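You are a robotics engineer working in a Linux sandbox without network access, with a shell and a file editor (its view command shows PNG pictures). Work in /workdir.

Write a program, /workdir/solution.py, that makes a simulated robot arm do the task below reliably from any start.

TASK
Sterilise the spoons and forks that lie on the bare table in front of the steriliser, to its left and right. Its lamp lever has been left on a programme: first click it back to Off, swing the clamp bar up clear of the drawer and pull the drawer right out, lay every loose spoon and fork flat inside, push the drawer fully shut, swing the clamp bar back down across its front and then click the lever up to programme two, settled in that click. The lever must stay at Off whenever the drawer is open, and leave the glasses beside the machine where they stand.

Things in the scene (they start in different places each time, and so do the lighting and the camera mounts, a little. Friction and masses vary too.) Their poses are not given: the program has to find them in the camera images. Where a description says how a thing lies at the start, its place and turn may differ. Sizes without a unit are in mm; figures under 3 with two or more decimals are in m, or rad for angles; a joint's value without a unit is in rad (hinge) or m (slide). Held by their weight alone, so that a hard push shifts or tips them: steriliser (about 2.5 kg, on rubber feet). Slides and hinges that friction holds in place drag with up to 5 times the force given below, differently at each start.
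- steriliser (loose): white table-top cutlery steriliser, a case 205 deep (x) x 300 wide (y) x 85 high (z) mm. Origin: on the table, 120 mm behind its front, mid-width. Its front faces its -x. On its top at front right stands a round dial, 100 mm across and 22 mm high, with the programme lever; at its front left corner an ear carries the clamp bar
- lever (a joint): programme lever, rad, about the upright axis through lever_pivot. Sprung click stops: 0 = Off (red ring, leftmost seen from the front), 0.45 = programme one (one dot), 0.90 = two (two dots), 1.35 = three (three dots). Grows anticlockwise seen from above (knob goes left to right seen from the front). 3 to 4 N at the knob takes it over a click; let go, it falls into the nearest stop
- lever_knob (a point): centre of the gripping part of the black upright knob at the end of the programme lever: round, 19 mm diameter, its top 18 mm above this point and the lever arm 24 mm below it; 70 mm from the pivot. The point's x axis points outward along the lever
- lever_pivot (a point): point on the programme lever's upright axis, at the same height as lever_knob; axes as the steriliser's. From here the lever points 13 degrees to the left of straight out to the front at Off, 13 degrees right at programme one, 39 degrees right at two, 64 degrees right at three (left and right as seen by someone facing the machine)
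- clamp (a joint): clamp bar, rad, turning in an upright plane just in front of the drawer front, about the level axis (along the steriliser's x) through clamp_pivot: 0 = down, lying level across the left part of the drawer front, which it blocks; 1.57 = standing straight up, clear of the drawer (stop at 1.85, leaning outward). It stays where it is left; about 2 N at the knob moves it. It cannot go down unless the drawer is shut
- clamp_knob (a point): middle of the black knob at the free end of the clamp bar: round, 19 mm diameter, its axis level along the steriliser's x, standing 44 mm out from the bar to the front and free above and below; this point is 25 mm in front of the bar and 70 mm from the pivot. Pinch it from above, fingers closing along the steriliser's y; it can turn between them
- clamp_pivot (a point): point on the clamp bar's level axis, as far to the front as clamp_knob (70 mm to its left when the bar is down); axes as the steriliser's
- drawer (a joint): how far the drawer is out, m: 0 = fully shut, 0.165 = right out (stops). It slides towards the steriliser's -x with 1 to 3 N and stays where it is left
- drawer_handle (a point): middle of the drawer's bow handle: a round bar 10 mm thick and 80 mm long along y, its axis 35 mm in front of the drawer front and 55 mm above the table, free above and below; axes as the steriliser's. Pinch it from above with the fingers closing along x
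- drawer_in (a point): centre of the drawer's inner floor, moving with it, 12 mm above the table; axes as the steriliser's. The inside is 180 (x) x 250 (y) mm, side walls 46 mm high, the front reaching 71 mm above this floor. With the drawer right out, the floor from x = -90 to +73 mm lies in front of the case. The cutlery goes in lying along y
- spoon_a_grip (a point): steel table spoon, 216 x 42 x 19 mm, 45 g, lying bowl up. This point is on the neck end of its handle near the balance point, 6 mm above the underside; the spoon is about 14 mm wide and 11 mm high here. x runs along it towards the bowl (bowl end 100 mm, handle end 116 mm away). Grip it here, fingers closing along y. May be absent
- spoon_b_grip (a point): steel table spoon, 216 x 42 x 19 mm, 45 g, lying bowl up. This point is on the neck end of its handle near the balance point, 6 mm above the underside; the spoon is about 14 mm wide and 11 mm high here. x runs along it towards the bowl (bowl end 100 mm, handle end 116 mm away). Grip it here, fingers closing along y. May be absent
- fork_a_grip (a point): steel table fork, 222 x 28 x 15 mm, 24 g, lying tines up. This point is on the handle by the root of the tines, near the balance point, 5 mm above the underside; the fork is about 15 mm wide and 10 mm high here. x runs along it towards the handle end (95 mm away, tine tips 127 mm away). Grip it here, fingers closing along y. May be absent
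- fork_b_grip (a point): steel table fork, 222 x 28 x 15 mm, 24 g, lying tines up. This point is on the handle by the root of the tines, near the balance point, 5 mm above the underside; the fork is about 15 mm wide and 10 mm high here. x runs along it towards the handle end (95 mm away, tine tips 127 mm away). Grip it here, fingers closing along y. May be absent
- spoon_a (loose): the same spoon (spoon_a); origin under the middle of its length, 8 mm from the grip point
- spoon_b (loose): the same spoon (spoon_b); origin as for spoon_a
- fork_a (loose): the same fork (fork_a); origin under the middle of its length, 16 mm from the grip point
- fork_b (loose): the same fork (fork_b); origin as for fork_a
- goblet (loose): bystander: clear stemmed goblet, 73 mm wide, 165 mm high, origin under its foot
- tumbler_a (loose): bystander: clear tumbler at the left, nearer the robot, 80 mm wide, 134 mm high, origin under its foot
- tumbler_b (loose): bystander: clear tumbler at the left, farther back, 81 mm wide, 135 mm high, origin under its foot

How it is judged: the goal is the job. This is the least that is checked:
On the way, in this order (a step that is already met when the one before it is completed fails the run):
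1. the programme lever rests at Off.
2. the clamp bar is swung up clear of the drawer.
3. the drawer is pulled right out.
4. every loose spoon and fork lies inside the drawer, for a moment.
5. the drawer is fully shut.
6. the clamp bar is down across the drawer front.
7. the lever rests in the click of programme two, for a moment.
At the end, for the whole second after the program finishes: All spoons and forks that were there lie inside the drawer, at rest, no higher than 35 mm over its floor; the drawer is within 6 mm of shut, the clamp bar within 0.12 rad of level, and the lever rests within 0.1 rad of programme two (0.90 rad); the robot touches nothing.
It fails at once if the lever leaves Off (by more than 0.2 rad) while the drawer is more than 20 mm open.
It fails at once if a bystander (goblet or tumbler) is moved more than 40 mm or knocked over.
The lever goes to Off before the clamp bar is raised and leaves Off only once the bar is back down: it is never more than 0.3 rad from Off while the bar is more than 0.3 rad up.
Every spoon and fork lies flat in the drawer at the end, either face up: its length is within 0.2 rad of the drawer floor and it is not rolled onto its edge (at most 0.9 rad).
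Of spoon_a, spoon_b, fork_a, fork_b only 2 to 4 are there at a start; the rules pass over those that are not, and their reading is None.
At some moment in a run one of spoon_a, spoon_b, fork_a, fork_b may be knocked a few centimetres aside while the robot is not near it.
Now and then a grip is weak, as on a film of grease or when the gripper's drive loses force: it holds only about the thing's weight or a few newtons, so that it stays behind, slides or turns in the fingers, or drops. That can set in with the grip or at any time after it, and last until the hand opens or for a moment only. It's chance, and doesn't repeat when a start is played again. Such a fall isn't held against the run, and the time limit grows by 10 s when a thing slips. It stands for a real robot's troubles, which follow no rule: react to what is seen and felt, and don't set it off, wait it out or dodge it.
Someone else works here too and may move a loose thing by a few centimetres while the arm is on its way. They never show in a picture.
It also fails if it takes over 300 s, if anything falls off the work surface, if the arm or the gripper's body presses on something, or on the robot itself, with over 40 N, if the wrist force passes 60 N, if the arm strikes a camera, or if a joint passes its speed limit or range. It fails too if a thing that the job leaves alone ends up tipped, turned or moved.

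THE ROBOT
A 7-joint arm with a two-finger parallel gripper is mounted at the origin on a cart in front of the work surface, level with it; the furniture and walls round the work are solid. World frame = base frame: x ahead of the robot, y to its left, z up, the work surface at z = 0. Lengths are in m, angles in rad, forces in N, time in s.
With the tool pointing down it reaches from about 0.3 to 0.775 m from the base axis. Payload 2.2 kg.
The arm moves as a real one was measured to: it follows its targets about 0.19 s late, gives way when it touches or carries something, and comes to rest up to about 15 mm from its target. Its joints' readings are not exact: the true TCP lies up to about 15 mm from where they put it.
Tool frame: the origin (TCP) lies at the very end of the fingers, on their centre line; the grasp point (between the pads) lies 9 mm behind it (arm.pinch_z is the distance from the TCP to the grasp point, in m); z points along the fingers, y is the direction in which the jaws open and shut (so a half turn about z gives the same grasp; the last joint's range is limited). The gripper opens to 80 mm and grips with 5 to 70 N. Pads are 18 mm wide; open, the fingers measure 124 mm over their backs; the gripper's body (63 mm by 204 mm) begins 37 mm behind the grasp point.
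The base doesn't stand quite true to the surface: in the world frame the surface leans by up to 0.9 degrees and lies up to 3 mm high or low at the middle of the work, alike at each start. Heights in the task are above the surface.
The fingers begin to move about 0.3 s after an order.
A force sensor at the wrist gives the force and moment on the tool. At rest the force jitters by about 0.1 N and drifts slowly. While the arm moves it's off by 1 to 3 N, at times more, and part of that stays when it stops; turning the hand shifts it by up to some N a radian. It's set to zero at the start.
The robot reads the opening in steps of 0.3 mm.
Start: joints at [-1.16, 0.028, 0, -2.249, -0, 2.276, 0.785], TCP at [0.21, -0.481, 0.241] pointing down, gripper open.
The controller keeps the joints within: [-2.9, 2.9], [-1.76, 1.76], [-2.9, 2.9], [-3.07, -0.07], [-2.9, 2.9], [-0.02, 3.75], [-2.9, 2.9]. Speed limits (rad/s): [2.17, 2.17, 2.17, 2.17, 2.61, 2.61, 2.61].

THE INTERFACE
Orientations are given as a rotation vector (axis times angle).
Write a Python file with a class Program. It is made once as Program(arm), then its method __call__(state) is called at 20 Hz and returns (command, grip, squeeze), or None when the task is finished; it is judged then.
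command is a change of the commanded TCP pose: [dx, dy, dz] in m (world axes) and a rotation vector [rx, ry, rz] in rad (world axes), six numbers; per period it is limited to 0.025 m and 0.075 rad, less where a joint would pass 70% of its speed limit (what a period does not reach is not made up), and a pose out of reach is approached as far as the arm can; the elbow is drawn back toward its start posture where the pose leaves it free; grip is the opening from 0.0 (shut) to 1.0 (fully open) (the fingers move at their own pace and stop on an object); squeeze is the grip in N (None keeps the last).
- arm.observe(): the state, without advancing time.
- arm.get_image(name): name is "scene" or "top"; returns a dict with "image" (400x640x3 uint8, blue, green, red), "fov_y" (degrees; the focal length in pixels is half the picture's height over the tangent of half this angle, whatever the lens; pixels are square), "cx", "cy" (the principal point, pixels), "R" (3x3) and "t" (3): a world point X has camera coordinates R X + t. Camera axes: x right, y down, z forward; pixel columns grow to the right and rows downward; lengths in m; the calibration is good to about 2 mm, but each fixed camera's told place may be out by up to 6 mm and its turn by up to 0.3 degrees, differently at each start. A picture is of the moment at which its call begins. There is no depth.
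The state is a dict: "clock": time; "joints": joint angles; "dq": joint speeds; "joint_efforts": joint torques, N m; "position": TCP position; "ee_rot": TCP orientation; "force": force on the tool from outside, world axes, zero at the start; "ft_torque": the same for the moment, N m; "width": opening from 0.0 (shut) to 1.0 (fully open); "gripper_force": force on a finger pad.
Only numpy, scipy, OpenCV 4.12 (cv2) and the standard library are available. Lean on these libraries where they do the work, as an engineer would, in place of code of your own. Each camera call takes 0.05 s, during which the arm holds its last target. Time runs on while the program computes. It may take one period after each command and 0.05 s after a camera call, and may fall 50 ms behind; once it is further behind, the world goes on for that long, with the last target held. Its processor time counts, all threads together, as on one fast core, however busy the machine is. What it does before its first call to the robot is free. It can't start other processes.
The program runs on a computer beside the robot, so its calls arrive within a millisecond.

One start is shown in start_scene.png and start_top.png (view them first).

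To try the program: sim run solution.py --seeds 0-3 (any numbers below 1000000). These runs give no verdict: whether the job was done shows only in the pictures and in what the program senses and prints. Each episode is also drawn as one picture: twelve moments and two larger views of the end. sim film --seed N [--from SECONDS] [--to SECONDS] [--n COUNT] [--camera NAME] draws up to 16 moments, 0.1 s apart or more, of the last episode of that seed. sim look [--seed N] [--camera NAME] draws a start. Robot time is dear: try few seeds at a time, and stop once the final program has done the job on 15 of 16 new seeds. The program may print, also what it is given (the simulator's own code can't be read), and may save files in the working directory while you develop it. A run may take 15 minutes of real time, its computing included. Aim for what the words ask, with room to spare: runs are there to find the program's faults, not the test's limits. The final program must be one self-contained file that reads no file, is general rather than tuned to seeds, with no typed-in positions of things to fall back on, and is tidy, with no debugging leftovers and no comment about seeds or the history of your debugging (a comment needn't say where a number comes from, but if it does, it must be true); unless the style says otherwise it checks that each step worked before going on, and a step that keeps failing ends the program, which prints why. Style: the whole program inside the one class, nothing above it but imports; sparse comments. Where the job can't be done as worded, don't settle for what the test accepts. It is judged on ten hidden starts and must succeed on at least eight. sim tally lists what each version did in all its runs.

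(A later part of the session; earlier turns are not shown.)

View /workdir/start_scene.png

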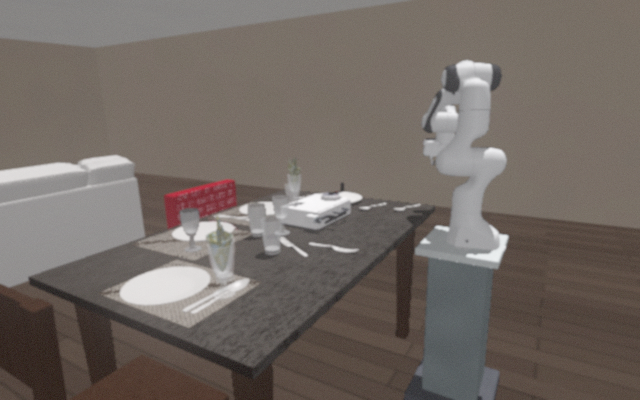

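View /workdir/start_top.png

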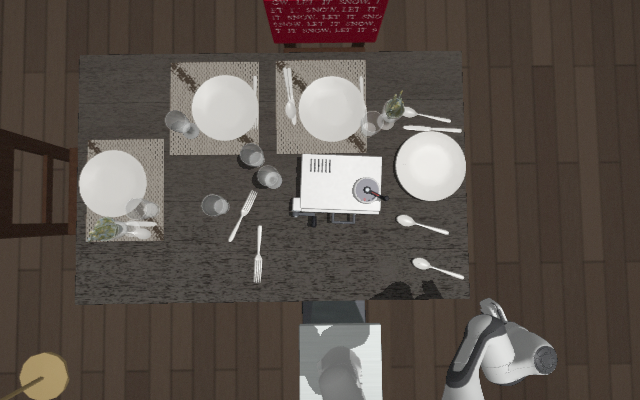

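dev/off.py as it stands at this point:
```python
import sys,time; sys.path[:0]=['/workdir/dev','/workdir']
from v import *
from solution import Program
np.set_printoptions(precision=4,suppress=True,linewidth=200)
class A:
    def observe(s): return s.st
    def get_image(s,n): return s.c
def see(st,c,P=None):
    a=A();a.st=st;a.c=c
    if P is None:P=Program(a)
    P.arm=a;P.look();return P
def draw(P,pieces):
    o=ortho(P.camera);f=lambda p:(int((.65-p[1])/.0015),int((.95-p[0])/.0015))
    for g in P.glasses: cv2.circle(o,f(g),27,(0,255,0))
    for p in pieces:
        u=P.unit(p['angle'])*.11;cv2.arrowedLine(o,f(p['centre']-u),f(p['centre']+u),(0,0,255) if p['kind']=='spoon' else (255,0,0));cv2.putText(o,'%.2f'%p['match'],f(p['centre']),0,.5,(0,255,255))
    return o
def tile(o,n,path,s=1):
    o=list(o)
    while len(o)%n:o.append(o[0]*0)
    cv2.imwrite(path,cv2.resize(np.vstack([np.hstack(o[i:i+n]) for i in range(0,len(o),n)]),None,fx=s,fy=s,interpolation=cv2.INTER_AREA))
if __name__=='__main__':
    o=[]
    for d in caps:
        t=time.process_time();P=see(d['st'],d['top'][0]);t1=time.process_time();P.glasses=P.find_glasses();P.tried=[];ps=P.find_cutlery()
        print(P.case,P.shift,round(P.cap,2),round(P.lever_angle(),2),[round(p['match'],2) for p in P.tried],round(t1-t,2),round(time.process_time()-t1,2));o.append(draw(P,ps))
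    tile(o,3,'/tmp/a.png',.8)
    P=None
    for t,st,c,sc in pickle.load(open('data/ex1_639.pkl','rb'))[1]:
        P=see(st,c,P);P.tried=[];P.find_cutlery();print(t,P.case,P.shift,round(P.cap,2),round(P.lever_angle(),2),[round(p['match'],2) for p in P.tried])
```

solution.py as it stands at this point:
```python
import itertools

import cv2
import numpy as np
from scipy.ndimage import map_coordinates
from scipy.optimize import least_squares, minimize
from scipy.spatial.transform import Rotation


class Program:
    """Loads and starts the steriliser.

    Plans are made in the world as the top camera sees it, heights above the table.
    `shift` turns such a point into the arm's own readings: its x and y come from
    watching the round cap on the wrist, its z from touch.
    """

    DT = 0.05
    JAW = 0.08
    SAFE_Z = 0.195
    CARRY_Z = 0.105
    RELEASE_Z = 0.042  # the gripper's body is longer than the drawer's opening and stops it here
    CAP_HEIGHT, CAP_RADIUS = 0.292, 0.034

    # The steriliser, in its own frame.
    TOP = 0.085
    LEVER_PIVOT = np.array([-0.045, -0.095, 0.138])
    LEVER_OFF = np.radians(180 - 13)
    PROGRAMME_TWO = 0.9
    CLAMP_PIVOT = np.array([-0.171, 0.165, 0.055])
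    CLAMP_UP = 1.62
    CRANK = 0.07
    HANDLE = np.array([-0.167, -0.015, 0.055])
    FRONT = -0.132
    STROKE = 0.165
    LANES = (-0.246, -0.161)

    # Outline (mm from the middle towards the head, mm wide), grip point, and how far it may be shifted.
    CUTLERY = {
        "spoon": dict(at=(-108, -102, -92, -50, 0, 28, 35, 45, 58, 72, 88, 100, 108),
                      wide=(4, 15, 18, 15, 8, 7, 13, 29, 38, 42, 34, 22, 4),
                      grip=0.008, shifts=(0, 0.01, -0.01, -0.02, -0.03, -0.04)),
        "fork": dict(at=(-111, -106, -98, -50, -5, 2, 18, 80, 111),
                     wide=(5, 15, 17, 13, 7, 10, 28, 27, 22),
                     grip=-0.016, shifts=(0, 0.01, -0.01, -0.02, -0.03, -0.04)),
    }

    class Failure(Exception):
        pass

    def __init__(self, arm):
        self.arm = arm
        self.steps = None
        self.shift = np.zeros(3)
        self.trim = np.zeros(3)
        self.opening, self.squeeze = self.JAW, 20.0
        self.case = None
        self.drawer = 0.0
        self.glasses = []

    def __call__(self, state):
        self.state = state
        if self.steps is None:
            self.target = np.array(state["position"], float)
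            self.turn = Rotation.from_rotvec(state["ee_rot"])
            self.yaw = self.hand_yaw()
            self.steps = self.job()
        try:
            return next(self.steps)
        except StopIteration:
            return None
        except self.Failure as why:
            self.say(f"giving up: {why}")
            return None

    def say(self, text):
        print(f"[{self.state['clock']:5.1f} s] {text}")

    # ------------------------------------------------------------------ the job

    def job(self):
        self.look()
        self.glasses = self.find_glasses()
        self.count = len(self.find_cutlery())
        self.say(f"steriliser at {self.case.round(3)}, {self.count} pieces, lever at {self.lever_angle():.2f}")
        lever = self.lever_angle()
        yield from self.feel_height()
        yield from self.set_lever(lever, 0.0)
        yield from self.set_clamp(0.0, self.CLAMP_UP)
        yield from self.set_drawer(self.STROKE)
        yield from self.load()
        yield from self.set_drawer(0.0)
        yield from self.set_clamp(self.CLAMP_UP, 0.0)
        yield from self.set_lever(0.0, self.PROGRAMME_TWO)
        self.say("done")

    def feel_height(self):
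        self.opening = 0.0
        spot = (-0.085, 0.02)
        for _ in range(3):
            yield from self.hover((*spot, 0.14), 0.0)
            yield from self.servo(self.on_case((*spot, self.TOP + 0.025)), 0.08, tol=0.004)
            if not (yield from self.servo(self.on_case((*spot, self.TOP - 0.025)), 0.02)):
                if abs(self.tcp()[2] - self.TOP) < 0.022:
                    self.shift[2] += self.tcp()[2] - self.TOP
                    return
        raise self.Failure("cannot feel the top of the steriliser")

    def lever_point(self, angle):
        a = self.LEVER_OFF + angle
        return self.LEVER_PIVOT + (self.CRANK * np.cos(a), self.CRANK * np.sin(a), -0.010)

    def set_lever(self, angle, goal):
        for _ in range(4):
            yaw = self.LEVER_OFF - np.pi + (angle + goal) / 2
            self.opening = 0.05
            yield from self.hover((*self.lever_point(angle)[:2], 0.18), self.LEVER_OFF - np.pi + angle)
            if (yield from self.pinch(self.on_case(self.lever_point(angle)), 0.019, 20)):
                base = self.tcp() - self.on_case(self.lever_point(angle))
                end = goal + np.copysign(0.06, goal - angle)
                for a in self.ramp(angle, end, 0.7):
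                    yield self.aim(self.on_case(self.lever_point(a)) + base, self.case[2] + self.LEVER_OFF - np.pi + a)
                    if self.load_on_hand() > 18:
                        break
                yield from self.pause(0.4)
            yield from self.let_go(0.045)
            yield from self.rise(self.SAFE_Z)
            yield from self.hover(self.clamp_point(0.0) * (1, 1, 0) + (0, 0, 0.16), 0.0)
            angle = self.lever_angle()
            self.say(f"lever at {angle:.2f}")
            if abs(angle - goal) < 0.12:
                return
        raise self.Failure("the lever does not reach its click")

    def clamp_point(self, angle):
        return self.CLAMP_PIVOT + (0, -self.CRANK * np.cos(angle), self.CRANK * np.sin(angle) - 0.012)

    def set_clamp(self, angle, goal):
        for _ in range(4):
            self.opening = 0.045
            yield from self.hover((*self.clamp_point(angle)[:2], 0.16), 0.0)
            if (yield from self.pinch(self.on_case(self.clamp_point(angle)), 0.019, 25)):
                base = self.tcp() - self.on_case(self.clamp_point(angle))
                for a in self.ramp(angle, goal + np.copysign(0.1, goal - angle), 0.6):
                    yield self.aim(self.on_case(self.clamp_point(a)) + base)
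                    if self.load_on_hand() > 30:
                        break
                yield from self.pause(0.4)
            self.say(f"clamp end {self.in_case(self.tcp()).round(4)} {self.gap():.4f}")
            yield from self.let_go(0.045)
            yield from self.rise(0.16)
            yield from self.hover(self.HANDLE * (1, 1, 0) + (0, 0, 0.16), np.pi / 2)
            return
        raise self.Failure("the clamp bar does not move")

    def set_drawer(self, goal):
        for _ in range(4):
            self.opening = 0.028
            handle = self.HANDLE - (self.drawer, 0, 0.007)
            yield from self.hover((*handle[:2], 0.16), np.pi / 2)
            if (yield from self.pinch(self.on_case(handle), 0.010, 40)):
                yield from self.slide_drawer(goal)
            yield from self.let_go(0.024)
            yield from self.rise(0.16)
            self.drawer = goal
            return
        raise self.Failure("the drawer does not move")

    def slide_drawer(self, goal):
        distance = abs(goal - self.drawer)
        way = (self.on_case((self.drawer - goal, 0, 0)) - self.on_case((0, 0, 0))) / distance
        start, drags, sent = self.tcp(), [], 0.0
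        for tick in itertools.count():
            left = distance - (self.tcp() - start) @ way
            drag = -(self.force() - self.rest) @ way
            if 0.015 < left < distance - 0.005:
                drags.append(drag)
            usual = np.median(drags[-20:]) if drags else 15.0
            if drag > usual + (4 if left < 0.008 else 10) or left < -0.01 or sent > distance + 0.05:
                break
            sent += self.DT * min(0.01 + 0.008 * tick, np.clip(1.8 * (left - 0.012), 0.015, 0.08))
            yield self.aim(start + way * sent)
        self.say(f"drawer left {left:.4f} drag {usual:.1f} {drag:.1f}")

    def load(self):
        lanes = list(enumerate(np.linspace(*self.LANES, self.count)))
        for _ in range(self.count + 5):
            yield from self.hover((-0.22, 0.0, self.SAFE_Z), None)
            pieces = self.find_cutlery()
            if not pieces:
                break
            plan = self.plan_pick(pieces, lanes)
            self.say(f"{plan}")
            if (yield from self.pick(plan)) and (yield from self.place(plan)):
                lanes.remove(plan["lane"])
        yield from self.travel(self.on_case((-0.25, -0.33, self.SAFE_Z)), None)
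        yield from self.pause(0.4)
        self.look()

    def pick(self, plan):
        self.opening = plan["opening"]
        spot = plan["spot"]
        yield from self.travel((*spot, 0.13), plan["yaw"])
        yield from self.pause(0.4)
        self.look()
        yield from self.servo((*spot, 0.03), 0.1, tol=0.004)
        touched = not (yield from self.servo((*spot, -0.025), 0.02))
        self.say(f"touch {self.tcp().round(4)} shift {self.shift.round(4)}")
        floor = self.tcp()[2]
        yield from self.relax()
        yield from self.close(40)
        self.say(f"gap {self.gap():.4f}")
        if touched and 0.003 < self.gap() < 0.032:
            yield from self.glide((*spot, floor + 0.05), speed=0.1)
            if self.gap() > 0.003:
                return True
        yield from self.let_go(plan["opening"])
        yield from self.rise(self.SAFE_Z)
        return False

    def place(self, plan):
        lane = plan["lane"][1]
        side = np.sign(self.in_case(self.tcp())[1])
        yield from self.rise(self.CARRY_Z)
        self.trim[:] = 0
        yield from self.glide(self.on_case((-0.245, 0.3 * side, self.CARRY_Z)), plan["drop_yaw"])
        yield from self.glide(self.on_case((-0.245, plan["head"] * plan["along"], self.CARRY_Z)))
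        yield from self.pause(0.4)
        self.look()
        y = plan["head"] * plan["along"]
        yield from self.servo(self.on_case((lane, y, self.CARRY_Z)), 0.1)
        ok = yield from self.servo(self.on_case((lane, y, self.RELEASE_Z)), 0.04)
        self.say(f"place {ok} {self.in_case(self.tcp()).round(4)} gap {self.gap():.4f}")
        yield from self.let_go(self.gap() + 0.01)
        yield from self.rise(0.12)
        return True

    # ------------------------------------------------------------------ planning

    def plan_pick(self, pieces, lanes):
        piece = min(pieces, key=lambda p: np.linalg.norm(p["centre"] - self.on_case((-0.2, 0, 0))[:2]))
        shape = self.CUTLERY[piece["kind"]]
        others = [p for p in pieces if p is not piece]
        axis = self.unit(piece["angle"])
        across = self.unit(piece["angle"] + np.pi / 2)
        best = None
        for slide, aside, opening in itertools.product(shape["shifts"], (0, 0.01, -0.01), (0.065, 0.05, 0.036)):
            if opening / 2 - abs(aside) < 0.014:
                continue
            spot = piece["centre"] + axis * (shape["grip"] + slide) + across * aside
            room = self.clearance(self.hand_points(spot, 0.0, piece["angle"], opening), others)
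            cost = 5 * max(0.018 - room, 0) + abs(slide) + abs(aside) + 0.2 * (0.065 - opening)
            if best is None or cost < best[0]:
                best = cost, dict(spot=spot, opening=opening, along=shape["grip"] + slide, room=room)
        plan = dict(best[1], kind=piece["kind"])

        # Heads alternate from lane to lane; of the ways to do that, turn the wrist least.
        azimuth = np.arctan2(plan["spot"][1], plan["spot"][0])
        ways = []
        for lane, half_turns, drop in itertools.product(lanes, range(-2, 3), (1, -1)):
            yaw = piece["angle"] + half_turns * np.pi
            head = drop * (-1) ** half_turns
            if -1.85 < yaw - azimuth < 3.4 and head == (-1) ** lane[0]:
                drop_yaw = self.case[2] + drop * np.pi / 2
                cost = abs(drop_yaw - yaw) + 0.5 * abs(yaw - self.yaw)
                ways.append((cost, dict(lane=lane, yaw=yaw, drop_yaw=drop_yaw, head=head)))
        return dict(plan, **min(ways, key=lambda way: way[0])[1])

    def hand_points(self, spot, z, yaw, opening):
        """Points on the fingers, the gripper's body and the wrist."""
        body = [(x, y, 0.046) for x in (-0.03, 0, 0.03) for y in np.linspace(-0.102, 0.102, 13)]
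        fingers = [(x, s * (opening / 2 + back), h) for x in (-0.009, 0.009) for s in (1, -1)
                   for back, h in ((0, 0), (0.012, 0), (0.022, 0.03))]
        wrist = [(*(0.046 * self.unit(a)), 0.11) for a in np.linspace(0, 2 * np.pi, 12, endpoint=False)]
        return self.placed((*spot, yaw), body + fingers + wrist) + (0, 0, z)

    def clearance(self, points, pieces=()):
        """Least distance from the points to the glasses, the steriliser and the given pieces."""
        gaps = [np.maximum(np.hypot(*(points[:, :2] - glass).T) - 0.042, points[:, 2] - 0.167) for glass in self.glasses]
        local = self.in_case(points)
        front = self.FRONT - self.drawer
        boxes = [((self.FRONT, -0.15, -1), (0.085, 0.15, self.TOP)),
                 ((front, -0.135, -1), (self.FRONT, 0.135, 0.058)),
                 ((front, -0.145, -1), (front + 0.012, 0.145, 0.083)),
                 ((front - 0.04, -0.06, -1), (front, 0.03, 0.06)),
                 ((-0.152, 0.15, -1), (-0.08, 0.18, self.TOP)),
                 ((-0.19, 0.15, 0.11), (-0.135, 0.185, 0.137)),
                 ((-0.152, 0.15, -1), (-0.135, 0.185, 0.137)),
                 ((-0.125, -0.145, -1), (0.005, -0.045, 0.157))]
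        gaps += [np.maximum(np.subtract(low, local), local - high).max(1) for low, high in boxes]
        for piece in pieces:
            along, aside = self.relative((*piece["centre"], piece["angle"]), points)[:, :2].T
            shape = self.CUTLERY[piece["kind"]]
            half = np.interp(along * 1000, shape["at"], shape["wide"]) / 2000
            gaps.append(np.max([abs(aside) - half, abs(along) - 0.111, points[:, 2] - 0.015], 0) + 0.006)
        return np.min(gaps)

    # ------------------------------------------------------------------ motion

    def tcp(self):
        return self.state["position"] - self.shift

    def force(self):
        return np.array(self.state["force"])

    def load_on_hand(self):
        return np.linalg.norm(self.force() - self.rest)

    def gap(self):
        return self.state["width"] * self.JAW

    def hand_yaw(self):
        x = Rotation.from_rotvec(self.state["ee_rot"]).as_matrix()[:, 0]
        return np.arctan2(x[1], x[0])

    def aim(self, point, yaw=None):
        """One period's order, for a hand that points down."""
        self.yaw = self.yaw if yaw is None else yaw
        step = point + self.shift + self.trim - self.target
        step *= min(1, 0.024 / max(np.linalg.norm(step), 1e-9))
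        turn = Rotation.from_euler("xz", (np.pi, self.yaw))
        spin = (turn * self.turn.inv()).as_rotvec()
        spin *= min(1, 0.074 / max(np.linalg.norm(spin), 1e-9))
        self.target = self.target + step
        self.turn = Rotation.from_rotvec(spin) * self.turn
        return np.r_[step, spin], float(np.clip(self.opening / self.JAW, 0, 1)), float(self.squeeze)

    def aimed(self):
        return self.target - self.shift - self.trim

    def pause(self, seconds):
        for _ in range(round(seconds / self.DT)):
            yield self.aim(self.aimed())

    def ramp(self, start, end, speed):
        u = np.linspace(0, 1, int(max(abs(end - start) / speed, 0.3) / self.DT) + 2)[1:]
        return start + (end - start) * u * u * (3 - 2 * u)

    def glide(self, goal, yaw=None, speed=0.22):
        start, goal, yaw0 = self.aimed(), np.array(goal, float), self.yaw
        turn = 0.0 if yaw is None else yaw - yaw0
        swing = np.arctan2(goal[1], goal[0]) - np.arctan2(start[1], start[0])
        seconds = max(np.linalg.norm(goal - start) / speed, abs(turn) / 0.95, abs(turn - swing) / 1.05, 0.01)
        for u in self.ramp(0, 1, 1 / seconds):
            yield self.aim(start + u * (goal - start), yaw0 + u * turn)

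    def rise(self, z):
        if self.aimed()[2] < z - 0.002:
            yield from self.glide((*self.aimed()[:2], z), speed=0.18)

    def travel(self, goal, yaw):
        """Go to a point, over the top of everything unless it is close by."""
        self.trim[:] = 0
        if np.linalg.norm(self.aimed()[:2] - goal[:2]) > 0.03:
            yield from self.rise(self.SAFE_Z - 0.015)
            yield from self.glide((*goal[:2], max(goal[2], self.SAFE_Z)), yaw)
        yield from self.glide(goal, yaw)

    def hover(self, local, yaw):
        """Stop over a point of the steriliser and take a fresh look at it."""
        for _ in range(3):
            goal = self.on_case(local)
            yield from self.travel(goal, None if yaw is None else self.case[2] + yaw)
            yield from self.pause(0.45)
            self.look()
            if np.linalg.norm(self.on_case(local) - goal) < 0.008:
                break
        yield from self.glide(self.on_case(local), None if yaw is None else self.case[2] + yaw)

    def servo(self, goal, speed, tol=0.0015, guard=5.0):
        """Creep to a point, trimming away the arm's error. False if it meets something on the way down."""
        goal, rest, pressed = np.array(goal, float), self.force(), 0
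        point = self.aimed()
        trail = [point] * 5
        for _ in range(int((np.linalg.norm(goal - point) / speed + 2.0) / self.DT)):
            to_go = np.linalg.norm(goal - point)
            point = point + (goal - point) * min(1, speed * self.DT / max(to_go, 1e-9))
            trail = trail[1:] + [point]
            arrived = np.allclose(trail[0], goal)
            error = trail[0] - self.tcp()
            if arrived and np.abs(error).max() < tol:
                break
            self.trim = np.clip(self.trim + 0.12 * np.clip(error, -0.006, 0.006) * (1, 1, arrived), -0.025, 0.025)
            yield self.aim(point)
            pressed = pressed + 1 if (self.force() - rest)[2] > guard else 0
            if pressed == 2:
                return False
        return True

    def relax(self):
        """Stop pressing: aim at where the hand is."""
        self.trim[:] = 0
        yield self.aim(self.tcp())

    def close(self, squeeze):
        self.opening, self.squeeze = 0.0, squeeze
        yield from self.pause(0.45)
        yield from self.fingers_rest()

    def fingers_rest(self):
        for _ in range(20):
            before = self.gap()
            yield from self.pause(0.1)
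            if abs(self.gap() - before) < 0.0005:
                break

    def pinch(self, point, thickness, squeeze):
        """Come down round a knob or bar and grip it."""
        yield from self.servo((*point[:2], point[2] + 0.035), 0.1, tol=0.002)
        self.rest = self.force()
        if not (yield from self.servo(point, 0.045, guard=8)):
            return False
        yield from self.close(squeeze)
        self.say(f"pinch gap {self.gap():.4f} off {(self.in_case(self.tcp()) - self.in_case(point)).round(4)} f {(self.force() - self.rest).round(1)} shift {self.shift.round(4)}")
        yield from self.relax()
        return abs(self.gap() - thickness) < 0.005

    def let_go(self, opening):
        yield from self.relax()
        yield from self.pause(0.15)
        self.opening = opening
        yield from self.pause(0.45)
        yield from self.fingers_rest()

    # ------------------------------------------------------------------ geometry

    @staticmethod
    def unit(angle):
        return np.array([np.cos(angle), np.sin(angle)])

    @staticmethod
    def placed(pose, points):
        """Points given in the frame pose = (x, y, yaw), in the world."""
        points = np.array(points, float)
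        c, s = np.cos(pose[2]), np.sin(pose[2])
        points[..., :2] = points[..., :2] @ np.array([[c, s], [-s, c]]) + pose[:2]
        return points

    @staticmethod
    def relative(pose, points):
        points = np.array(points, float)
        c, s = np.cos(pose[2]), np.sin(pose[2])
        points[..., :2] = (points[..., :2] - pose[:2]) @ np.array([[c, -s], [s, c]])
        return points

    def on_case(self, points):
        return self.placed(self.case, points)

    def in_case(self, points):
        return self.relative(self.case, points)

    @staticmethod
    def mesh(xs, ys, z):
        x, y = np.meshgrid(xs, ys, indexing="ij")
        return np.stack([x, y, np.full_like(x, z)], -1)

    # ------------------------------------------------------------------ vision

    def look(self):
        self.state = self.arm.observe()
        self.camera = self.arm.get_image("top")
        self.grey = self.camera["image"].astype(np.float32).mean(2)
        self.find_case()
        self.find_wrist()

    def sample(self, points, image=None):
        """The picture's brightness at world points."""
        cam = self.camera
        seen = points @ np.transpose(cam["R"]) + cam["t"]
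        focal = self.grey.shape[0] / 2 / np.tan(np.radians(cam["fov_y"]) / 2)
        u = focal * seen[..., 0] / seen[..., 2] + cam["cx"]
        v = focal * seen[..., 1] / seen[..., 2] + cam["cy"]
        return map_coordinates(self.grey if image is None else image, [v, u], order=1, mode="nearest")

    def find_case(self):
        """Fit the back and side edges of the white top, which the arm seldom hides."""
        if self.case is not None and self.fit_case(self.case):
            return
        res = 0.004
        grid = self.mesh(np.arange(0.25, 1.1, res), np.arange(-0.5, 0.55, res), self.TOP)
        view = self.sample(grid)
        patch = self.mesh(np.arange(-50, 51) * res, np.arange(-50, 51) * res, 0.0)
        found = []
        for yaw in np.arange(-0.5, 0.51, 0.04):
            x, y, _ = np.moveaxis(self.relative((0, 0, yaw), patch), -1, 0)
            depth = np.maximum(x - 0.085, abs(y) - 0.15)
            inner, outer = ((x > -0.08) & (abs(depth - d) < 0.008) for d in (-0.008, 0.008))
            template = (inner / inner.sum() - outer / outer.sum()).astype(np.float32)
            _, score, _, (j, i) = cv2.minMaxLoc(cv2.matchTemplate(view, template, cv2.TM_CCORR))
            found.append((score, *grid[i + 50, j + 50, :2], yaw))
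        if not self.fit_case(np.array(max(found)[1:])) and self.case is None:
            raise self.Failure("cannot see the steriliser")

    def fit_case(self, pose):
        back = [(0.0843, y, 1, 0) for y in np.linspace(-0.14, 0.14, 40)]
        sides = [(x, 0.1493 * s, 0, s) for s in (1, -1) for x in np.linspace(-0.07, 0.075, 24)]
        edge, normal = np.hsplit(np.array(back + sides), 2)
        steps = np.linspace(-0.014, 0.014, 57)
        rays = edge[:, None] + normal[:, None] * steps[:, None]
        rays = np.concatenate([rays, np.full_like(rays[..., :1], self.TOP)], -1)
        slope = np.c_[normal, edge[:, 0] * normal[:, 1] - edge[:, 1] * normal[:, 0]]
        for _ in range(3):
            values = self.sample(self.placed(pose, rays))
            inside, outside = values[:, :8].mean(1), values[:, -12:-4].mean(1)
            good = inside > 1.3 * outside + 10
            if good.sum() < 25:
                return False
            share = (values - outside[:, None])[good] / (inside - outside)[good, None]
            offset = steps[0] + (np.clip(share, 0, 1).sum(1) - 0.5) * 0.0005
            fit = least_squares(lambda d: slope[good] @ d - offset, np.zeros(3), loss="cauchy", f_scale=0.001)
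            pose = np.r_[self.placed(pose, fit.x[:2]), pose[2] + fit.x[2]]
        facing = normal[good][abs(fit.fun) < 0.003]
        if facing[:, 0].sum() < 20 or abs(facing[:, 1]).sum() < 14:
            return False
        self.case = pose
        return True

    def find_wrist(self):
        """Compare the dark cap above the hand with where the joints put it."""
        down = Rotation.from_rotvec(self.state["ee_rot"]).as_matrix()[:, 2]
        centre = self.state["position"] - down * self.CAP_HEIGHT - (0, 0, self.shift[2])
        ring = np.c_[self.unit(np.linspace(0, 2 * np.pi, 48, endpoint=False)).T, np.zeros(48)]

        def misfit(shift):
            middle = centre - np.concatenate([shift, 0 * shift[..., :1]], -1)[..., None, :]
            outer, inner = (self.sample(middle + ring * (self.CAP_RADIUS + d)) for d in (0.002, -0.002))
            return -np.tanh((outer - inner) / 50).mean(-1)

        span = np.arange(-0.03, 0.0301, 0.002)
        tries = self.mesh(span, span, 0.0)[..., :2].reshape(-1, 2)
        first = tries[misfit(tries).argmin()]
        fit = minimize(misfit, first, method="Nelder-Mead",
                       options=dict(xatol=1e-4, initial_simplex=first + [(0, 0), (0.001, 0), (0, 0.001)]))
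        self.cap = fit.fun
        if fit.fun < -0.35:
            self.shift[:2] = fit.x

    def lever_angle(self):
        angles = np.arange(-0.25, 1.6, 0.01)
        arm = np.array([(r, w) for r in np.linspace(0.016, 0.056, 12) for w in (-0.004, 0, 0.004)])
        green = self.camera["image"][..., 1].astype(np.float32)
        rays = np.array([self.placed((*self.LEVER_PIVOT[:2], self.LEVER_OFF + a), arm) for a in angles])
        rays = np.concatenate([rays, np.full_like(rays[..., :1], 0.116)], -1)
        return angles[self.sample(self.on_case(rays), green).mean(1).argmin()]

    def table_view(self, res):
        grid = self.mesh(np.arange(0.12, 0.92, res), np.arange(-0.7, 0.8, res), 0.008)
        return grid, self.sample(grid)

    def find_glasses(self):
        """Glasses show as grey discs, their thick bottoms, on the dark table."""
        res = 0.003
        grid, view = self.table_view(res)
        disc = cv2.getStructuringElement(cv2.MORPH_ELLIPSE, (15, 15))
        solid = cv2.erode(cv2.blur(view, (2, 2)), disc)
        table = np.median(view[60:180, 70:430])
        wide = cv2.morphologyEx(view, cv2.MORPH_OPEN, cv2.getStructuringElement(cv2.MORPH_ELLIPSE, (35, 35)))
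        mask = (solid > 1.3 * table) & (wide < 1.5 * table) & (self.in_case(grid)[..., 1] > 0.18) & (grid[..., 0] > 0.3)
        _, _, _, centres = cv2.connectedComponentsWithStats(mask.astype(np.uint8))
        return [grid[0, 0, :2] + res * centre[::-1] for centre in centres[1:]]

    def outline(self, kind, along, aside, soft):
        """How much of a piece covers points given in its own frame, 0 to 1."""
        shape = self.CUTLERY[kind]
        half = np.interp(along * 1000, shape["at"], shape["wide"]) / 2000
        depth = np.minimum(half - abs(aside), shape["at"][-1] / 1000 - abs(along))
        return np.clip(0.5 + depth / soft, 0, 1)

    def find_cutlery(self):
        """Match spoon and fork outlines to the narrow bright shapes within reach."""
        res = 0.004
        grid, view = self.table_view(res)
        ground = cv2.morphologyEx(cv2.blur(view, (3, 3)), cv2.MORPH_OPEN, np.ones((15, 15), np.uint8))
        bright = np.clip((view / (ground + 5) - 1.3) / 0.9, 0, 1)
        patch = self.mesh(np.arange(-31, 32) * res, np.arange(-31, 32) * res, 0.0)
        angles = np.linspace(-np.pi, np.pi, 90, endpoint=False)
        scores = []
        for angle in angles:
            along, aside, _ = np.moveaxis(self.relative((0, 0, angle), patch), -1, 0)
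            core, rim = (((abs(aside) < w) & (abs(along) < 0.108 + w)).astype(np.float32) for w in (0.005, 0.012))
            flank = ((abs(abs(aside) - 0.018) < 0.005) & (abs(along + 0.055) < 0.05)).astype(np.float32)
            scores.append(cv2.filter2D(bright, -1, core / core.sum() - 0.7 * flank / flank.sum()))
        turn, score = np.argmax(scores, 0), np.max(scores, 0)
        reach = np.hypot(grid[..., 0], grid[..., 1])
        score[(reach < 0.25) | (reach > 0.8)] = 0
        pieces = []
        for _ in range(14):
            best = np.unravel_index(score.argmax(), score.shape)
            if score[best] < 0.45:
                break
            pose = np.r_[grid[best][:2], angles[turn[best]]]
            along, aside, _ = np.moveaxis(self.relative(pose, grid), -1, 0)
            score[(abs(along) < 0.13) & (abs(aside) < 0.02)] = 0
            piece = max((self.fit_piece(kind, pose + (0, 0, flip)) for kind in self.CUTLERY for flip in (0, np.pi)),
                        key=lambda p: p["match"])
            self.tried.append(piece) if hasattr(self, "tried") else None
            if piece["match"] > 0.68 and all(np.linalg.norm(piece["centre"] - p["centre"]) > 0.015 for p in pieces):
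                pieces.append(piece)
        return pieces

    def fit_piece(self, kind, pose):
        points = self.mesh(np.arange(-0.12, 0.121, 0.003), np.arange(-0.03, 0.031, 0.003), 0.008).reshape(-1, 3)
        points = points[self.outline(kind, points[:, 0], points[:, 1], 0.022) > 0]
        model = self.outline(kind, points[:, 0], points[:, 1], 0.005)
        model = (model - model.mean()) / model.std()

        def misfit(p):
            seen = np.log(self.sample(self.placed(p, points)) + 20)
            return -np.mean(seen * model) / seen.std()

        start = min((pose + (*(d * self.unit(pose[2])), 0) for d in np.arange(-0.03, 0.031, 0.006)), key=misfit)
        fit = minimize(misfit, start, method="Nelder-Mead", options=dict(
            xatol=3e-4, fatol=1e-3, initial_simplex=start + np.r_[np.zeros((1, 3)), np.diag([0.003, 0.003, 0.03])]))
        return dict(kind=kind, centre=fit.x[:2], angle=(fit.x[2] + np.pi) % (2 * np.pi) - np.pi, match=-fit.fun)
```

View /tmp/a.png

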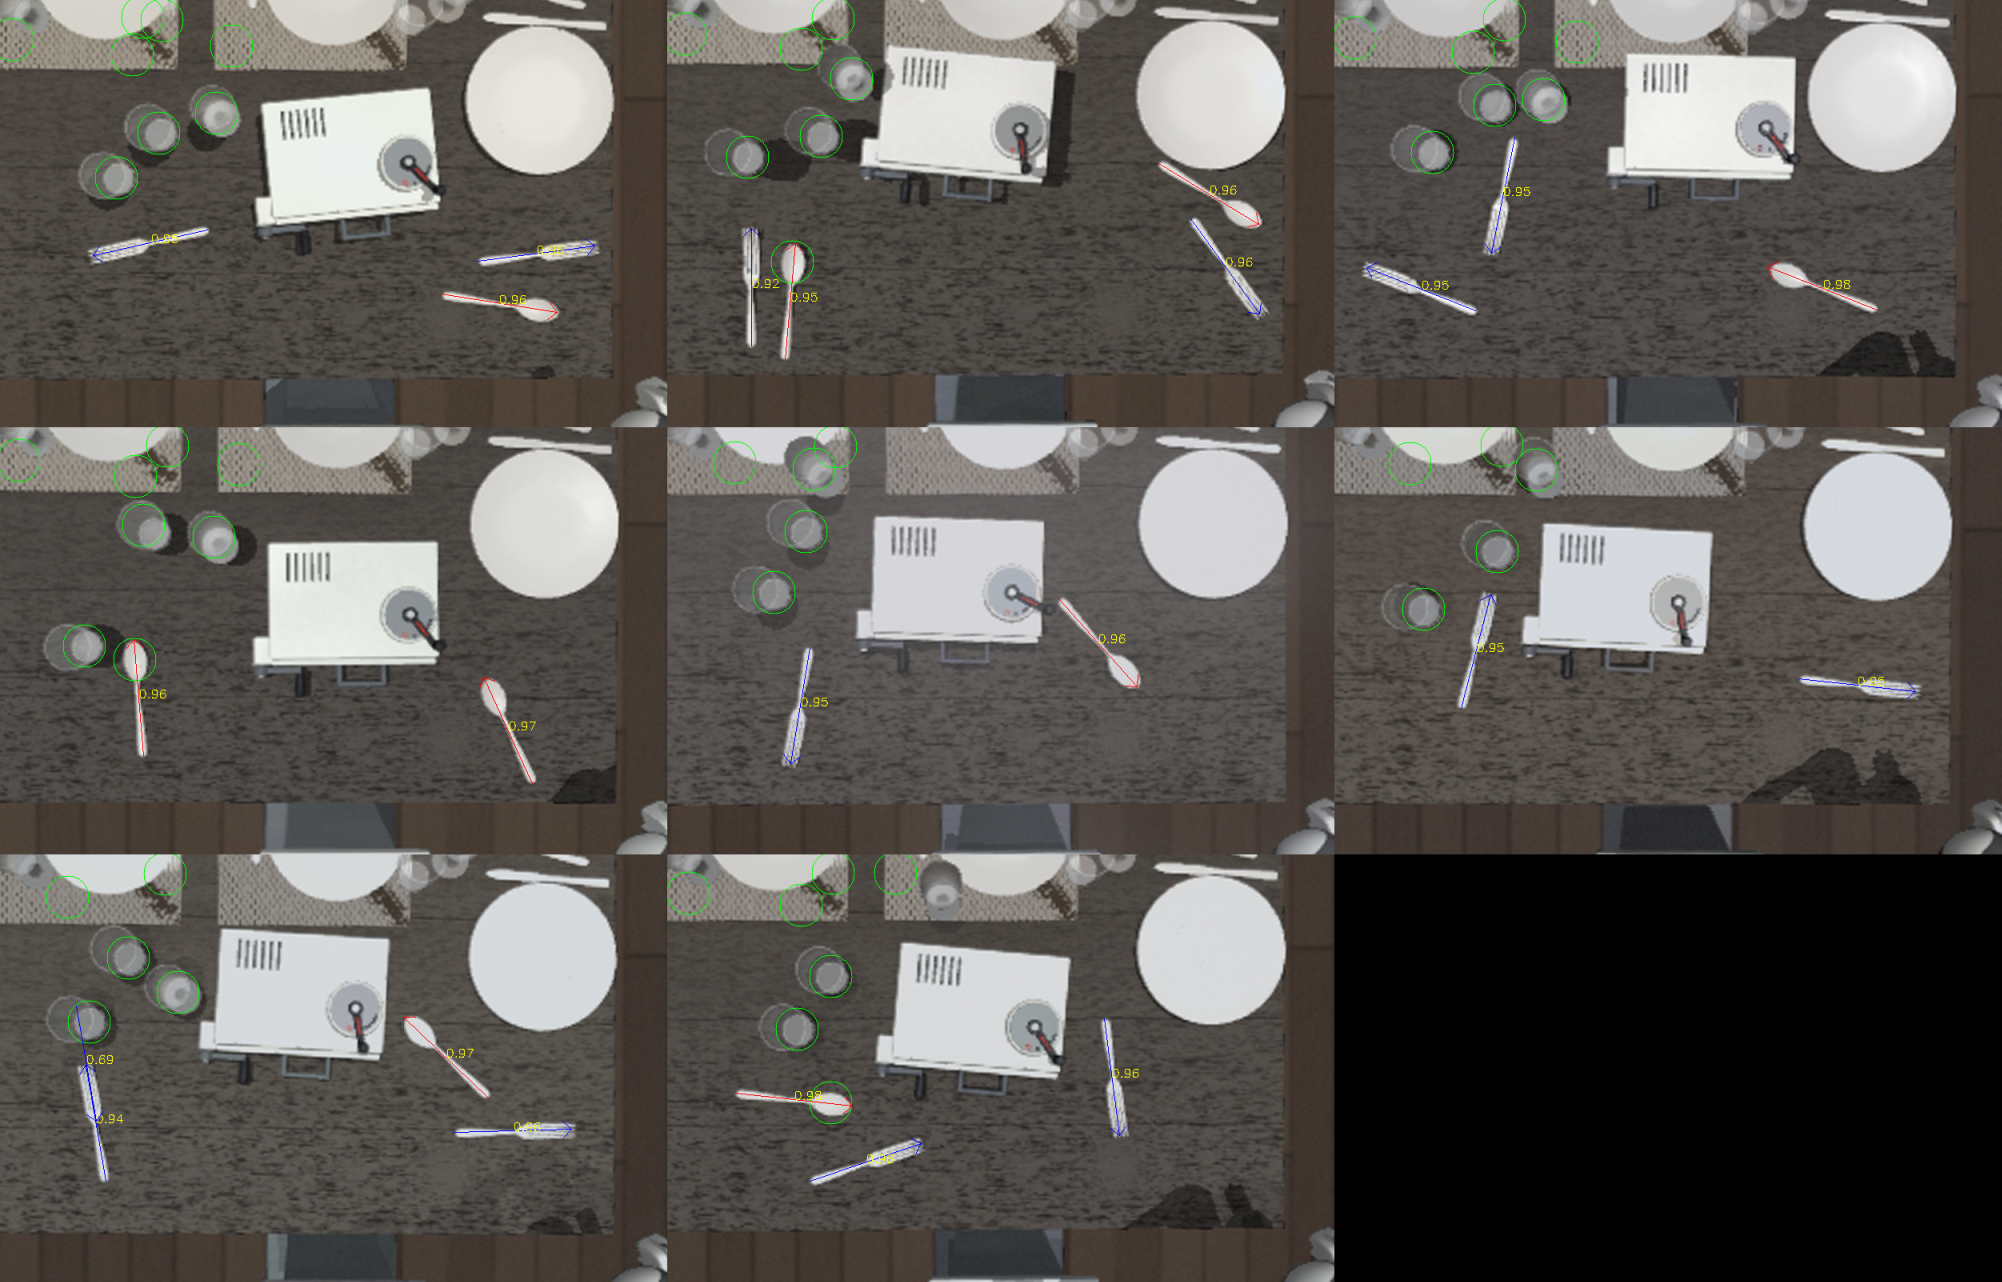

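```bash
cd /workdir; python3 - <<'E'
s=open('solution.py').read()
a=s.index('    def table_view'); b=s.index('    def outline')
s=s[:a]+'''    def find_glasses(self, pieces):
        """Glasses show as grey discs, their thick bottoms, on the dark table."""
        grid, view = self.table, self.sample(self.table)
        disc = cv2.getStructuringElement(cv2.MORPH_ELLIPSE, (11, 11))
        solid = cv2.erode(view, disc)
        wide = cv2.morphologyEx(view, cv2.MORPH_OPEN, np.ones((23, 23), np.uint8))
        wood = np.median(view[(abs(grid[..., 0] - 0.45) < 0.2) & (abs(grid[..., 1]) < 0.5)])
        mask = (solid > 1.3 * wood) & (wide < 1.5 * wood) & (self.in_case(grid)[..., 1] > 0.18) & (grid[..., 0] > 0.3)
        centres = cv2.connectedComponentsWithStats(mask.astype(np.uint8))[3][1:]
        spots = [grid[0, 0, :2] + self.CELL * centre[::-1] for centre in centres]
        return [spot for spot in spots if not any(self.covers(piece, spot, 0.015) for piece in pieces)]

    def covers(self, piece, points, margin):
        offset = self.relative((*piece["centre"], piece["angle"]), points)
        return (abs(offset[..., 0]) < 0.11 + margin) & (abs(offset[..., 1]) < margin)

'''+s[b:]
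a=s.index('    def find_cutlery'); b=s.index('    def fit_piece')
s=s[:a]+'''    def handle_filters(self):
        """Spectra of a bright stick, dark on both sides of its handle half, at every angle."""
        offsets = [np.fft.fftfreq(n, 1 / n) * self.CELL for n in self.table.shape[:2]]
        filters = []
        for angle in self.angles:
            along, aside, _ = np.moveaxis(self.relative((0, 0, angle), self.mesh(*offsets, 0.0)), -1, 0)
            core = (abs(aside) < 0.005) & (abs(along) < 0.11)
            flank = (abs(abs(aside) - 0.02) < 0.005) & (abs(along + 0.055) < 0.05)
            filters.append(rfft2((core / core.sum() - 0.7 * flank / flank.sum()).astype(np.float32)).conj())
        return np.array(filters)

    def find_cutlery(self):
        """Match spoon and fork outlines to the narrow bright shapes within reach."""
        ground = cv2.morphologyEx(cv2.blur(self.grey, (3, 3)), cv2.MORPH_OPEN, np.ones((14, 14), np.uint8))
        bright = np.clip((self.grey / (ground + 5) - 1.3) / 1.2, 0, 1)
        grid = self.table
        scores = irfft2(rfft2(np.minimum(1.5 * self.sample(grid, bright), 1)) * self.filters)
        score = scores.max(0)
        reach = np.hypot(grid[..., 0], grid[..., 1])
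        score[(reach < 0.25) | (reach > 0.8) | (grid[..., 0] < 0.2)] = 0
        pieces = []
        for _ in range(12):
            i, j = np.unravel_index(score.argmax(), score.shape)
            if score[i, j] < 0.45:
                break
            pose = np.r_[grid[i, j, :2], self.angles[scores[:, i, j].argmax()]]
            score[self.covers(dict(centre=pose[:2], angle=pose[2]), grid, 0.022)] = 0
            spine = self.placed(pose, np.outer(np.linspace(-0.1, 0.1, 11), (1, 0)))
            if any(self.covers(other, spine, 0.012).mean() > 0.4 for other in pieces):
                continue
            piece = self.fit_piece(pose, bright)
            self.tried.append(piece) if hasattr(self, "tried") else None
            if piece["match"] > 0.75:
                pieces.append(piece)
        return pieces

    def fit_piece(self, pose, bright):
        points = self.mesh(np.arange(-0.12, 0.121, 0.004), np.arange(-0.03, 0.031, 0.003), 0.008).reshape(-1, 3)
        models = {}
        for kind in self.CUTLERY:
            near = points[self.outline(kind, points[:, 0], points[:, 1], 0.022) > 0]
            model = self.outline(kind, near[:, 0], near[:, 1], 0.005)
            models[kind] = near, (model - model.mean()) / model.std()

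        def misfit(p, kind):
            near, model = models[kind]
            seen = self.sample(self.placed(p, near), bright)
            return -np.mean(seen * model) / (seen.std() + 0.01)

        starts = [pose + (*(d * self.unit(pose[2])), flip) for d in np.arange(-0.024, 0.025, 0.008) for flip in (0, np.pi)]
        fits = []
        for kind in self.CUTLERY:
            start = min(starts, key=lambda p: misfit(p, kind))
            simplex = start + np.r_[np.zeros((1, 3)), np.diag([0.003, 0.003, 0.03])]
            fit = minimize(misfit, start, (kind,), "Nelder-Mead", options=dict(xatol=2e-3, fatol=1e-3, initial_simplex=simplex))
            fits.append(dict(kind=kind, centre=fit.x[:2], angle=(fit.x[2] + np.pi) % (2 * np.pi) - np.pi, match=-fit.fun))
        return max(fits, key=lambda piece: piece["match"])
'''
s=s.replace('''        self.glasses = []

''','''        self.glasses = []
        cv2.setNumThreads(1)
        self.table = self.mesh(0.12 + self.CELL * np.arange(200), -0.72 + self.CELL * np.arange(384), 0.008)
        self.angles = np.linspace(-np.pi, np.pi, 90, endpoint=False)
        self.filters = self.handle_filters()

''').replace("    JAW = 0.08\n","    JAW = 0.08\n    CELL = 0.004\n").replace("from scipy.ndimage","from scipy.fft import irfft2, rfft2\nfrom scipy.ndimage")
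s=s.replace('''        self.glasses = self.find_glasses()
        self.count = len(self.find_cutlery())
''','''        pieces = self.find_cutlery()
        self.glasses = self.find_glasses(pieces)
        self.count = len(pieces)
''')
open('solution.py','w').write(s)
s=open('dev/off.py').read()
s=s.replace("P.glasses=P.find_glasses();P.tried=[];ps=P.find_cutlery()","P.tried=[];ps=P.find_cutlery();P.glasses=P.find_glasses(ps)").replace("round(p['match'],2)","round(float(p['match']),2)")
open('dev/off.py','w').write(s)
E
OPENBLAS_NUM_THREADS=1 python3 dev/off.py
cat > dev/wrap.py <<'E'


import pickle as _pk, time as _t
_Base = Program
class Program(_Base):
    def __init__(s, arm):
        super().__init__(arm); s.log=[]; s.pics=[]; s.t0=_t.time(); s.name=None; s.imt=0
    def look(s,*a,**k):
        t=_t.time(); r=super().look(*a,**k); s.imt+=_t.time()-t
        s.name=s.name or '%d_%d'%(s.case[0]*1000,s.case[1]*1000)
        s.pics.append((s.state['clock'],s.state,s.camera,s.case.copy(),s.shift.copy(),s.drawer,s.cap))
        return r
    def __call__(s, st):
        try: r=super().__call__(st)
        except Exception:
            import traceback; print(traceback.format_exc()); r=None
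        s.log.append(dict(st,target=s.target.copy(),shift=s.shift.copy(),case=s.case.copy(),opening=s.opening))
        if r is None or len(s.log)%200==0: _pk.dump((s.log,s.pics),open('/workdir/data/run_%s.pkl'%s.name,'wb'))
        if r is None: print('log',s.name,'wall',round(_t.time()-s.t0),'looks',len(s.pics),round(s.imt))
        return r
E
cat > dev/go.sh <<'E'
#!/bin/bash
cd /workdir; cat solution.py dev/wrap.py $2 > dev/logged.py; time sim run dev/logged.py --seeds $1
E
chmod +x dev/go.sh
```

```text
[ 0.6745 -0.0016  0.0952] [ 0.0008 -0.0081  0.    ] -0.44 0.89 [0.94, 0.94, 0.95] 1.23 0.58
[ 0.7473  0.0862 -0.1006] [-0.0042 -0.0005  0.    ] -0.47 0.51 [0.95, 0.93, 0.96, 0.95, 0.44, 0.53] 0.64 0.49
[ 0.7452 -0.0473 -0.0221] [-0.0012  0.0066  0.    ] -0.44 0.88 [0.94, 0.94, 0.96] 0.97 0.34
[ 0.6395 -0.0066  0.0101] [-0.0019 -0.0017  0.    ] -0.47 0.91 [0.95, 0.96] 0.99 0.26
[ 0.6807  0.1019 -0.0292] [-0.0018  0.0038  0.    ] -0.39 1.35 [0.93, 0.94, 0.44] 1.12 0.48
[ 0.6644  0.1022 -0.0546] [ 0.0001 -0.0035  0.    ] -0.41 0.43 [0.93, 0.94, 0.44] 1.02 0.48
[ 0.7029  0.0823 -0.0604] [ 0.0041 -0.0067  0.    ] -0.43 0.45 [0.93, 0.96, 0.93] 1.25 0.32
[ 0.6744  0.0616 -0.09  ] [-0.0032 -0.0001  0.    ] -0.43 0.89 [0.94, 0.94, 0.96, 0.41] 1.18 0.48
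 [ 0.6395 -0.0066  0.01  ] [-0.0021 -0.0017  0.    ] -0.46 0.91 [0.95, 0.96]
m0 [ 0.6395 -0.0066  0.01  ] [-0.002  -0.0015  0.    ] -0.44 0.91 [0.95, 0.67, 0.49, 0.6, 0.49]
m1 [ 0.6395 -0.0066  0.0099] [-0.0024 -0.0011  0.    ] -0.45 0.91 [0.95, 0.6, 0.58, 0.43, 0.49]
m2 [ 0.6395 -0.0066  0.01  ] [-0.002  -0.0026  0.    ] -0.47 0.91 [0.95, 0.59, 0.45, 0.61, 0.47, 0.47]
m3 [ 0.6395 -0.0066  0.01  ] [-0.0024 -0.002   0.    ] -0.45 0.91 [0.95, 0.67, 0.48, 0.41, 0.4, 0.51, 0.39, 0.42]
m4 [ 0.6395 -0.0066  0.01  ] [-0.003  -0.0016  0.    ] -0.83 0.91 [0.95, 0.96, 0.64, 0.49, 0.45]
m5 [ 0.6395 -0.0066  0.01  ] [-0.0019 -0.0012  0.    ] -0.84 0.91 [0.95, 0.96, 0.57, 0.43]
m6 [ 0.6395 -0.0066  0.0101] [-0.0021 -0.0013  0.    ] -0.84 0.91 [0.95, 0.96, 0.57, 0.47]
m7 [ 0.6395 -0.0066  0.01  ] [-0.0019 -0.0018  0.    ] -0.82 0.91 [0.95, 0.96, 0.53, 0.53]
case [ 0.6395 -0.0066  0.01  ] [-0.0025 -0.0015  0.    ] -0.87 0.91 [0.95, 0.96, 0.65, 0.55, 0.49]
cknob [ 0.6395 -0.0066  0.0099] [-0.0027 -0.0008  0.    ] -0.86 0.91 [0.95, 0.96]
cknob [ 0.6395 -0.0066  0.0099] [-0.0025 -0.0009  0.    ] -0.85 0.91 [0.95, 0.96, 0.5, 0.51]
hub [ 0.6395 -0.0066  0.0092] [-0.002  -0.0016  0.    ] -0.86 1.59 [0.95, 0.96, 0.64, 0.59, 0.64, 0.64]
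n0 [ 0.6395 -0.0066  0.0099] [-0.0046  0.0006  0.    ] -0.65 0.91 [0.96, 0.73, 0.55]
n1 [ 0.6395 -0.0066  0.01  ] [-0.0048  0.0006  0.    ] -0.61 0.91 [0.95, 0.96, 0.38]
n2 [ 0.6395 -0.0066  0.0099] [-0.0046  0.0009  0.    ] -0.61 0.91 [0.96, 0.92, 0.56]
```

```bash
cd /workdir; dev/go.sh 1-2
```

```text
seed 1: stopped at 80.19 s: the arm or the gripper's body pressed on something with over 40 N (80.19 s, 0.58 s of it while the program computed)
  peaks (forces smoothed over 0.04 s; joint_speed as a share of its limit): {'wrist_N': 16.35, 'joint_speed': 0.7}; upsets: ['fork_a knocked at 44.2 s']
  printed:
    [  0.0 s] steriliser at [ 0.674 -0.002  0.095], 3 pieces, lever at 0.89
    [ 11.7 s] pinch gap 0.0184 off [ 0.0035 -0.004  -0.0003] f [ 1.8 -1.6 -0.3] shift [ 0.0036 -0.0079  0.0015]
    [ 17.0 s] lever at -0.01
    [ 21.3 s] pinch gap 0.0181 off [ 0.0015 -0.005   0.0007] f [-2.3 -2.9  1.4] shift [ 0.0042 -0.0057  0.0015]
    [ 24.7 s] clamp end [-0.1665  0.1539  0.0994] 0.0184
    [ 34.9 s] pinch gap 0.0088 off [ 0.004  -0.      0.0009] f [-2.7  0.1  4.9] shift [ 0.0042 -0.0064  0.0015]
    [ 39.3 s] drawer left -0.0105 drag 8.9 8.4
    [ 44.5 s] {'spot': array([ 0.37987724, -0.29423863]), 'opening': 0.065, 'along': 0.008, 'room': np.float64(0.029401406045570913), 'kind': 'spoon', 'lane': (1, np.float64(-0.20350000000000001)), 'yaw': np.float64(1.412933122590888), 'drop_yaw': np.float64(1.570976072558159), 'head': -1}
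    [ 50.3 s] touch [ 0.3798 -0.2947 -0.0043] shift [ 0.0036 -0.0084  0.0015]
    [ 51.4 s] gap 0.0070
    [ 56.4 s] place False [-0.197  -0.0901  0.1081] gap 0.0070
    [ 58.6 s] {'spot': array([ 0.43096982, -0.27926901]), 'opening': 0.065, 'along': -0.016, 'room': np.float64(0.10490728073155284), 'kind': 'fork', 'lane': (0, np.float64(-0.246)), 'yaw': np.float64(1.6985984867600172), 'drop_yaw': np.float64(-1.5706970492736025), 'head': 1}
    [ 66.3 s] touch [ 0.4311 -0.3459 -0.0048] shift [ 0.0022 -0.0069  0.0015]
    [ 67.2 s] gap 0.0251
    [ 79.0 s] place True [-0.2389 -0.1203  0.0425] gap 0.0005
seed 2: ran (234.62 s, 2.27 s of it while the program computed)
  peaks (forces smoothed over 0.04 s; joint_speed as a share of its limit): {'wrist_N': 22.65, 'joint_speed': 0.66}; upsets: ['fork_b knocked at 58.8 s', 'spoon_a was moved 19 mm at 82.3 s']
  printed:
    [  0.0 s] steriliser at [ 0.747  0.086 -0.101], 4 pieces, lever at 0.51
    [ 12.0 s] pinch gap 0.0184 off [ 0.0011 -0.0046 -0.0001] f [ 0.1 -2.2  1.2] shift [-0.0028 -0.0016  0.0037]
    [ 16.7 s] lever at 0.05
    [ 20.9 s] pinch gap 0.0181 off [ 0.0025 -0.0038  0.0008] f [-4.  -3.9  3.2] shift [-0.0027 -0.0013  0.0037]
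    [ 24.3 s] clamp end [-0.163   0.1492  0.1159] 0.0184
    [ 33.5 s] pinch gap 0.0088 off [0.003  0.0003 0.0013] f [-1.8 -0.6  2.9] shift [-0.003  -0.0016  0.0037]
    [ 38.0 s] drawer left -0.0104 drag 8.5 8.5
    [ 43.2 s] {'spot': array([0.39373148, 0.41822426]), 'opening': 0.065, 'along': 0.008, 'room': np.float64(0.020172353627034845), 'kind': 'spoon', 'lane': (0, np.float64(-0.246)), 'yaw': np.float64(-0.08998317223105845), 'drop_yaw': np.float64(1.4000095376467012), 'head': 1}
    [ 48.9 s] touch [0.3939 0.4181 0.0045] shift [-0.0031 -0.001   0.0037]
    [ 50.0 s] gap 0.0065
    [ 57.4 s] place True [-0.2457  0.008   0.0433] gap 0.0065
    [ 59.9 s] {'spot': array([0.36560073, 0.52664488]), 'opening': 0.065, 'along': -0.016, 'room': np.float64(0.07601298079586066), 'kind': 'fork', 'lane': (2, np.float64(-0.18933333333333333)), 'yaw': np.float64(0.011665675368655481), 'drop_yaw': np.float64(1.3999903406327847), 'head': 1}
    [ 65.7 s] touch [0.3654 0.5266 0.0067] shift [-0.0037 -0.0031  0.0037]
    [ 66.8 s] gap 0.0070
    [ 76.1 s] place True [-0.1894 -0.0158  0.0433] gap 0.0070
    [ 79.1 s] {'spot': array([ 0.46408574, -0.38645192]), 'opening': 0.065, 'along': -0.016, 'room': np.float64(0.031055418813429457), 'kind': 'fork', 'lane': (1, np.float64(-0.21766666666666667)), 'yaw': np.float64(0.6225997399648495), 'drop_yaw': np.float64(1.3997214087356116), 'head': -1}
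    [ 86.1 s] touch [ 0.4642 -0.3866 -0.0061] shift [-0.0038 -0.0004  0.0037]
    [ 87.2 s] gap 0.0078
    [ 96.1 s] place True [-0.2176  0.016   0.043 ] gap 0.0078
    [ 98.6 s] {'spot': array([ 0.59686355, -0.38305003]), 'opening': 0.065, 'along': 0.008, 'room': np.float64(0.28131515866157253), 'kind': 'spoon', 'lane': (3, np.float64(-0.161)), 'yaw': np.float64(1.03361604731306), 'drop_yaw': np.float64(1.399752354710941), 'head': -1}
    [104.5 s] touch [ 0.5974 -0.3834  0.0193] shift [-0.0035  0.0002  0.0037]
    [105.7 s] gap 0.0005
    [112.0 s] {'spot': array([ 0.59689168, -0.38297498]), 'opening': 0.065, 'along': 0.008, 'room': np.float64(0.28112760397865155), 'kind': 'spoon', 'lane': (3, np.float64(-0.161)), 'yaw': np.float64(1.0325413571115947), 'drop_yaw': np.float64(1.3998446641597893), 'head': -1}
    [117.9 s] touch [ 0.5972 -0.3833  0.019 ] shift [-0.0053  0.0001  0.0037]
    [119.1 s] gap 0.0005
    [125.4 s] {'spot': array([ 0.59686355, -0.38305003]), 'opening': 0.065, 'along': 0.008, 'room': np.float64(0.2812959331053896), 'kind': 'spoon', 'lane': (3, np.float64(-0.161)), 'yaw': np.float64(1.03361604731306), 'drop_yaw': np.float64(1.3997292710731917), 'head': -1}
    [131.3 s] touch [ 0.5972 -0.3834  0.019 ] shift [-0.0051 -0.0001  0.0037]
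    [132.5 s] gap 0.0005
    [138.8 s] {'spot': array([ 0.59690446, -0.38296785]), 'opening': 0.065, 'along': 0.008, 'room': np.float64(0.281119479728798), 'kind': 'spoon', 'lane': (3, np.float64(-0.161)), 'yaw': np.float64(1.0325612069942283), 'drop_yaw': np.float64(1.3997757967281843), 'head': -1}
    [144.9 s] touch [ 0.5972 -0.3834  0.019 ] shift [-0.005   0.0002  0.0037]
    [146.1 s] gap 0.0005
    [152.4 s] {'spot': array([ 0.596871  , -0.38302264]), 'opening': 0.065, 'along': 0.008, 'room': np.float64(0.2811873695864471), 'kind': 'spoon', 'lane': (3, np.float64(-0.161)), 'yaw': np.float64(1.0326741966644706), 'drop_yaw': np.float64(1.3996772730075175), 'head': -1}
    [158.3 s] touch [ 0.5971 -0.3834  0.019 ] shift [-0.0053 -0.      0.0037]
    [159.5 s] gap 0.0005
    [165.8 s] {'spot': array([ 0.59686355, -0.38305003]), 'opening': 0.065, 'along': 0.008, 'room': np.float64(0.2813123236777736), 'kind': 'spoon', 'lane': (3, np.float64(-0.161)), 'yaw': np.float64(1.03361604731306), 'drop_yaw': np.float64(1.3997019856129098), 'head': -1}
    [171.7 s] touch [ 0.5971 -0.3834  0.019 ] shift [-0.0054  0.      0.0037]
    [172.9 s] gap 0.0005
    [187.0 s] pinch gap 0.0005 off [ 0.0045 -0.0222  0.0004] f [ 0.4 -0.2 -0.4] shift [-0.0014  0.0018  0.0037]
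    [194.9 s] clamp end [-0.1698  0.1431  0.1257] 0.0450
    [208.6 s] lever at 0.06
    [216.8 s] lever at 0.06
    [225.1 s] lever at 0.06
    [233.2 s] lever at 0.06
    [233.2 s] giving up: the lever does not reach its click
    log 747_86 wall 1316 looks 42 101
seed 1 drawn, picture: /workdir/pics/film_11_1.png
seed 2 drawn, picture: /workdir/pics/film_11_2.png
2 run

real	22m28.612s
user	0m0.093s
sys	0m0.025s
```

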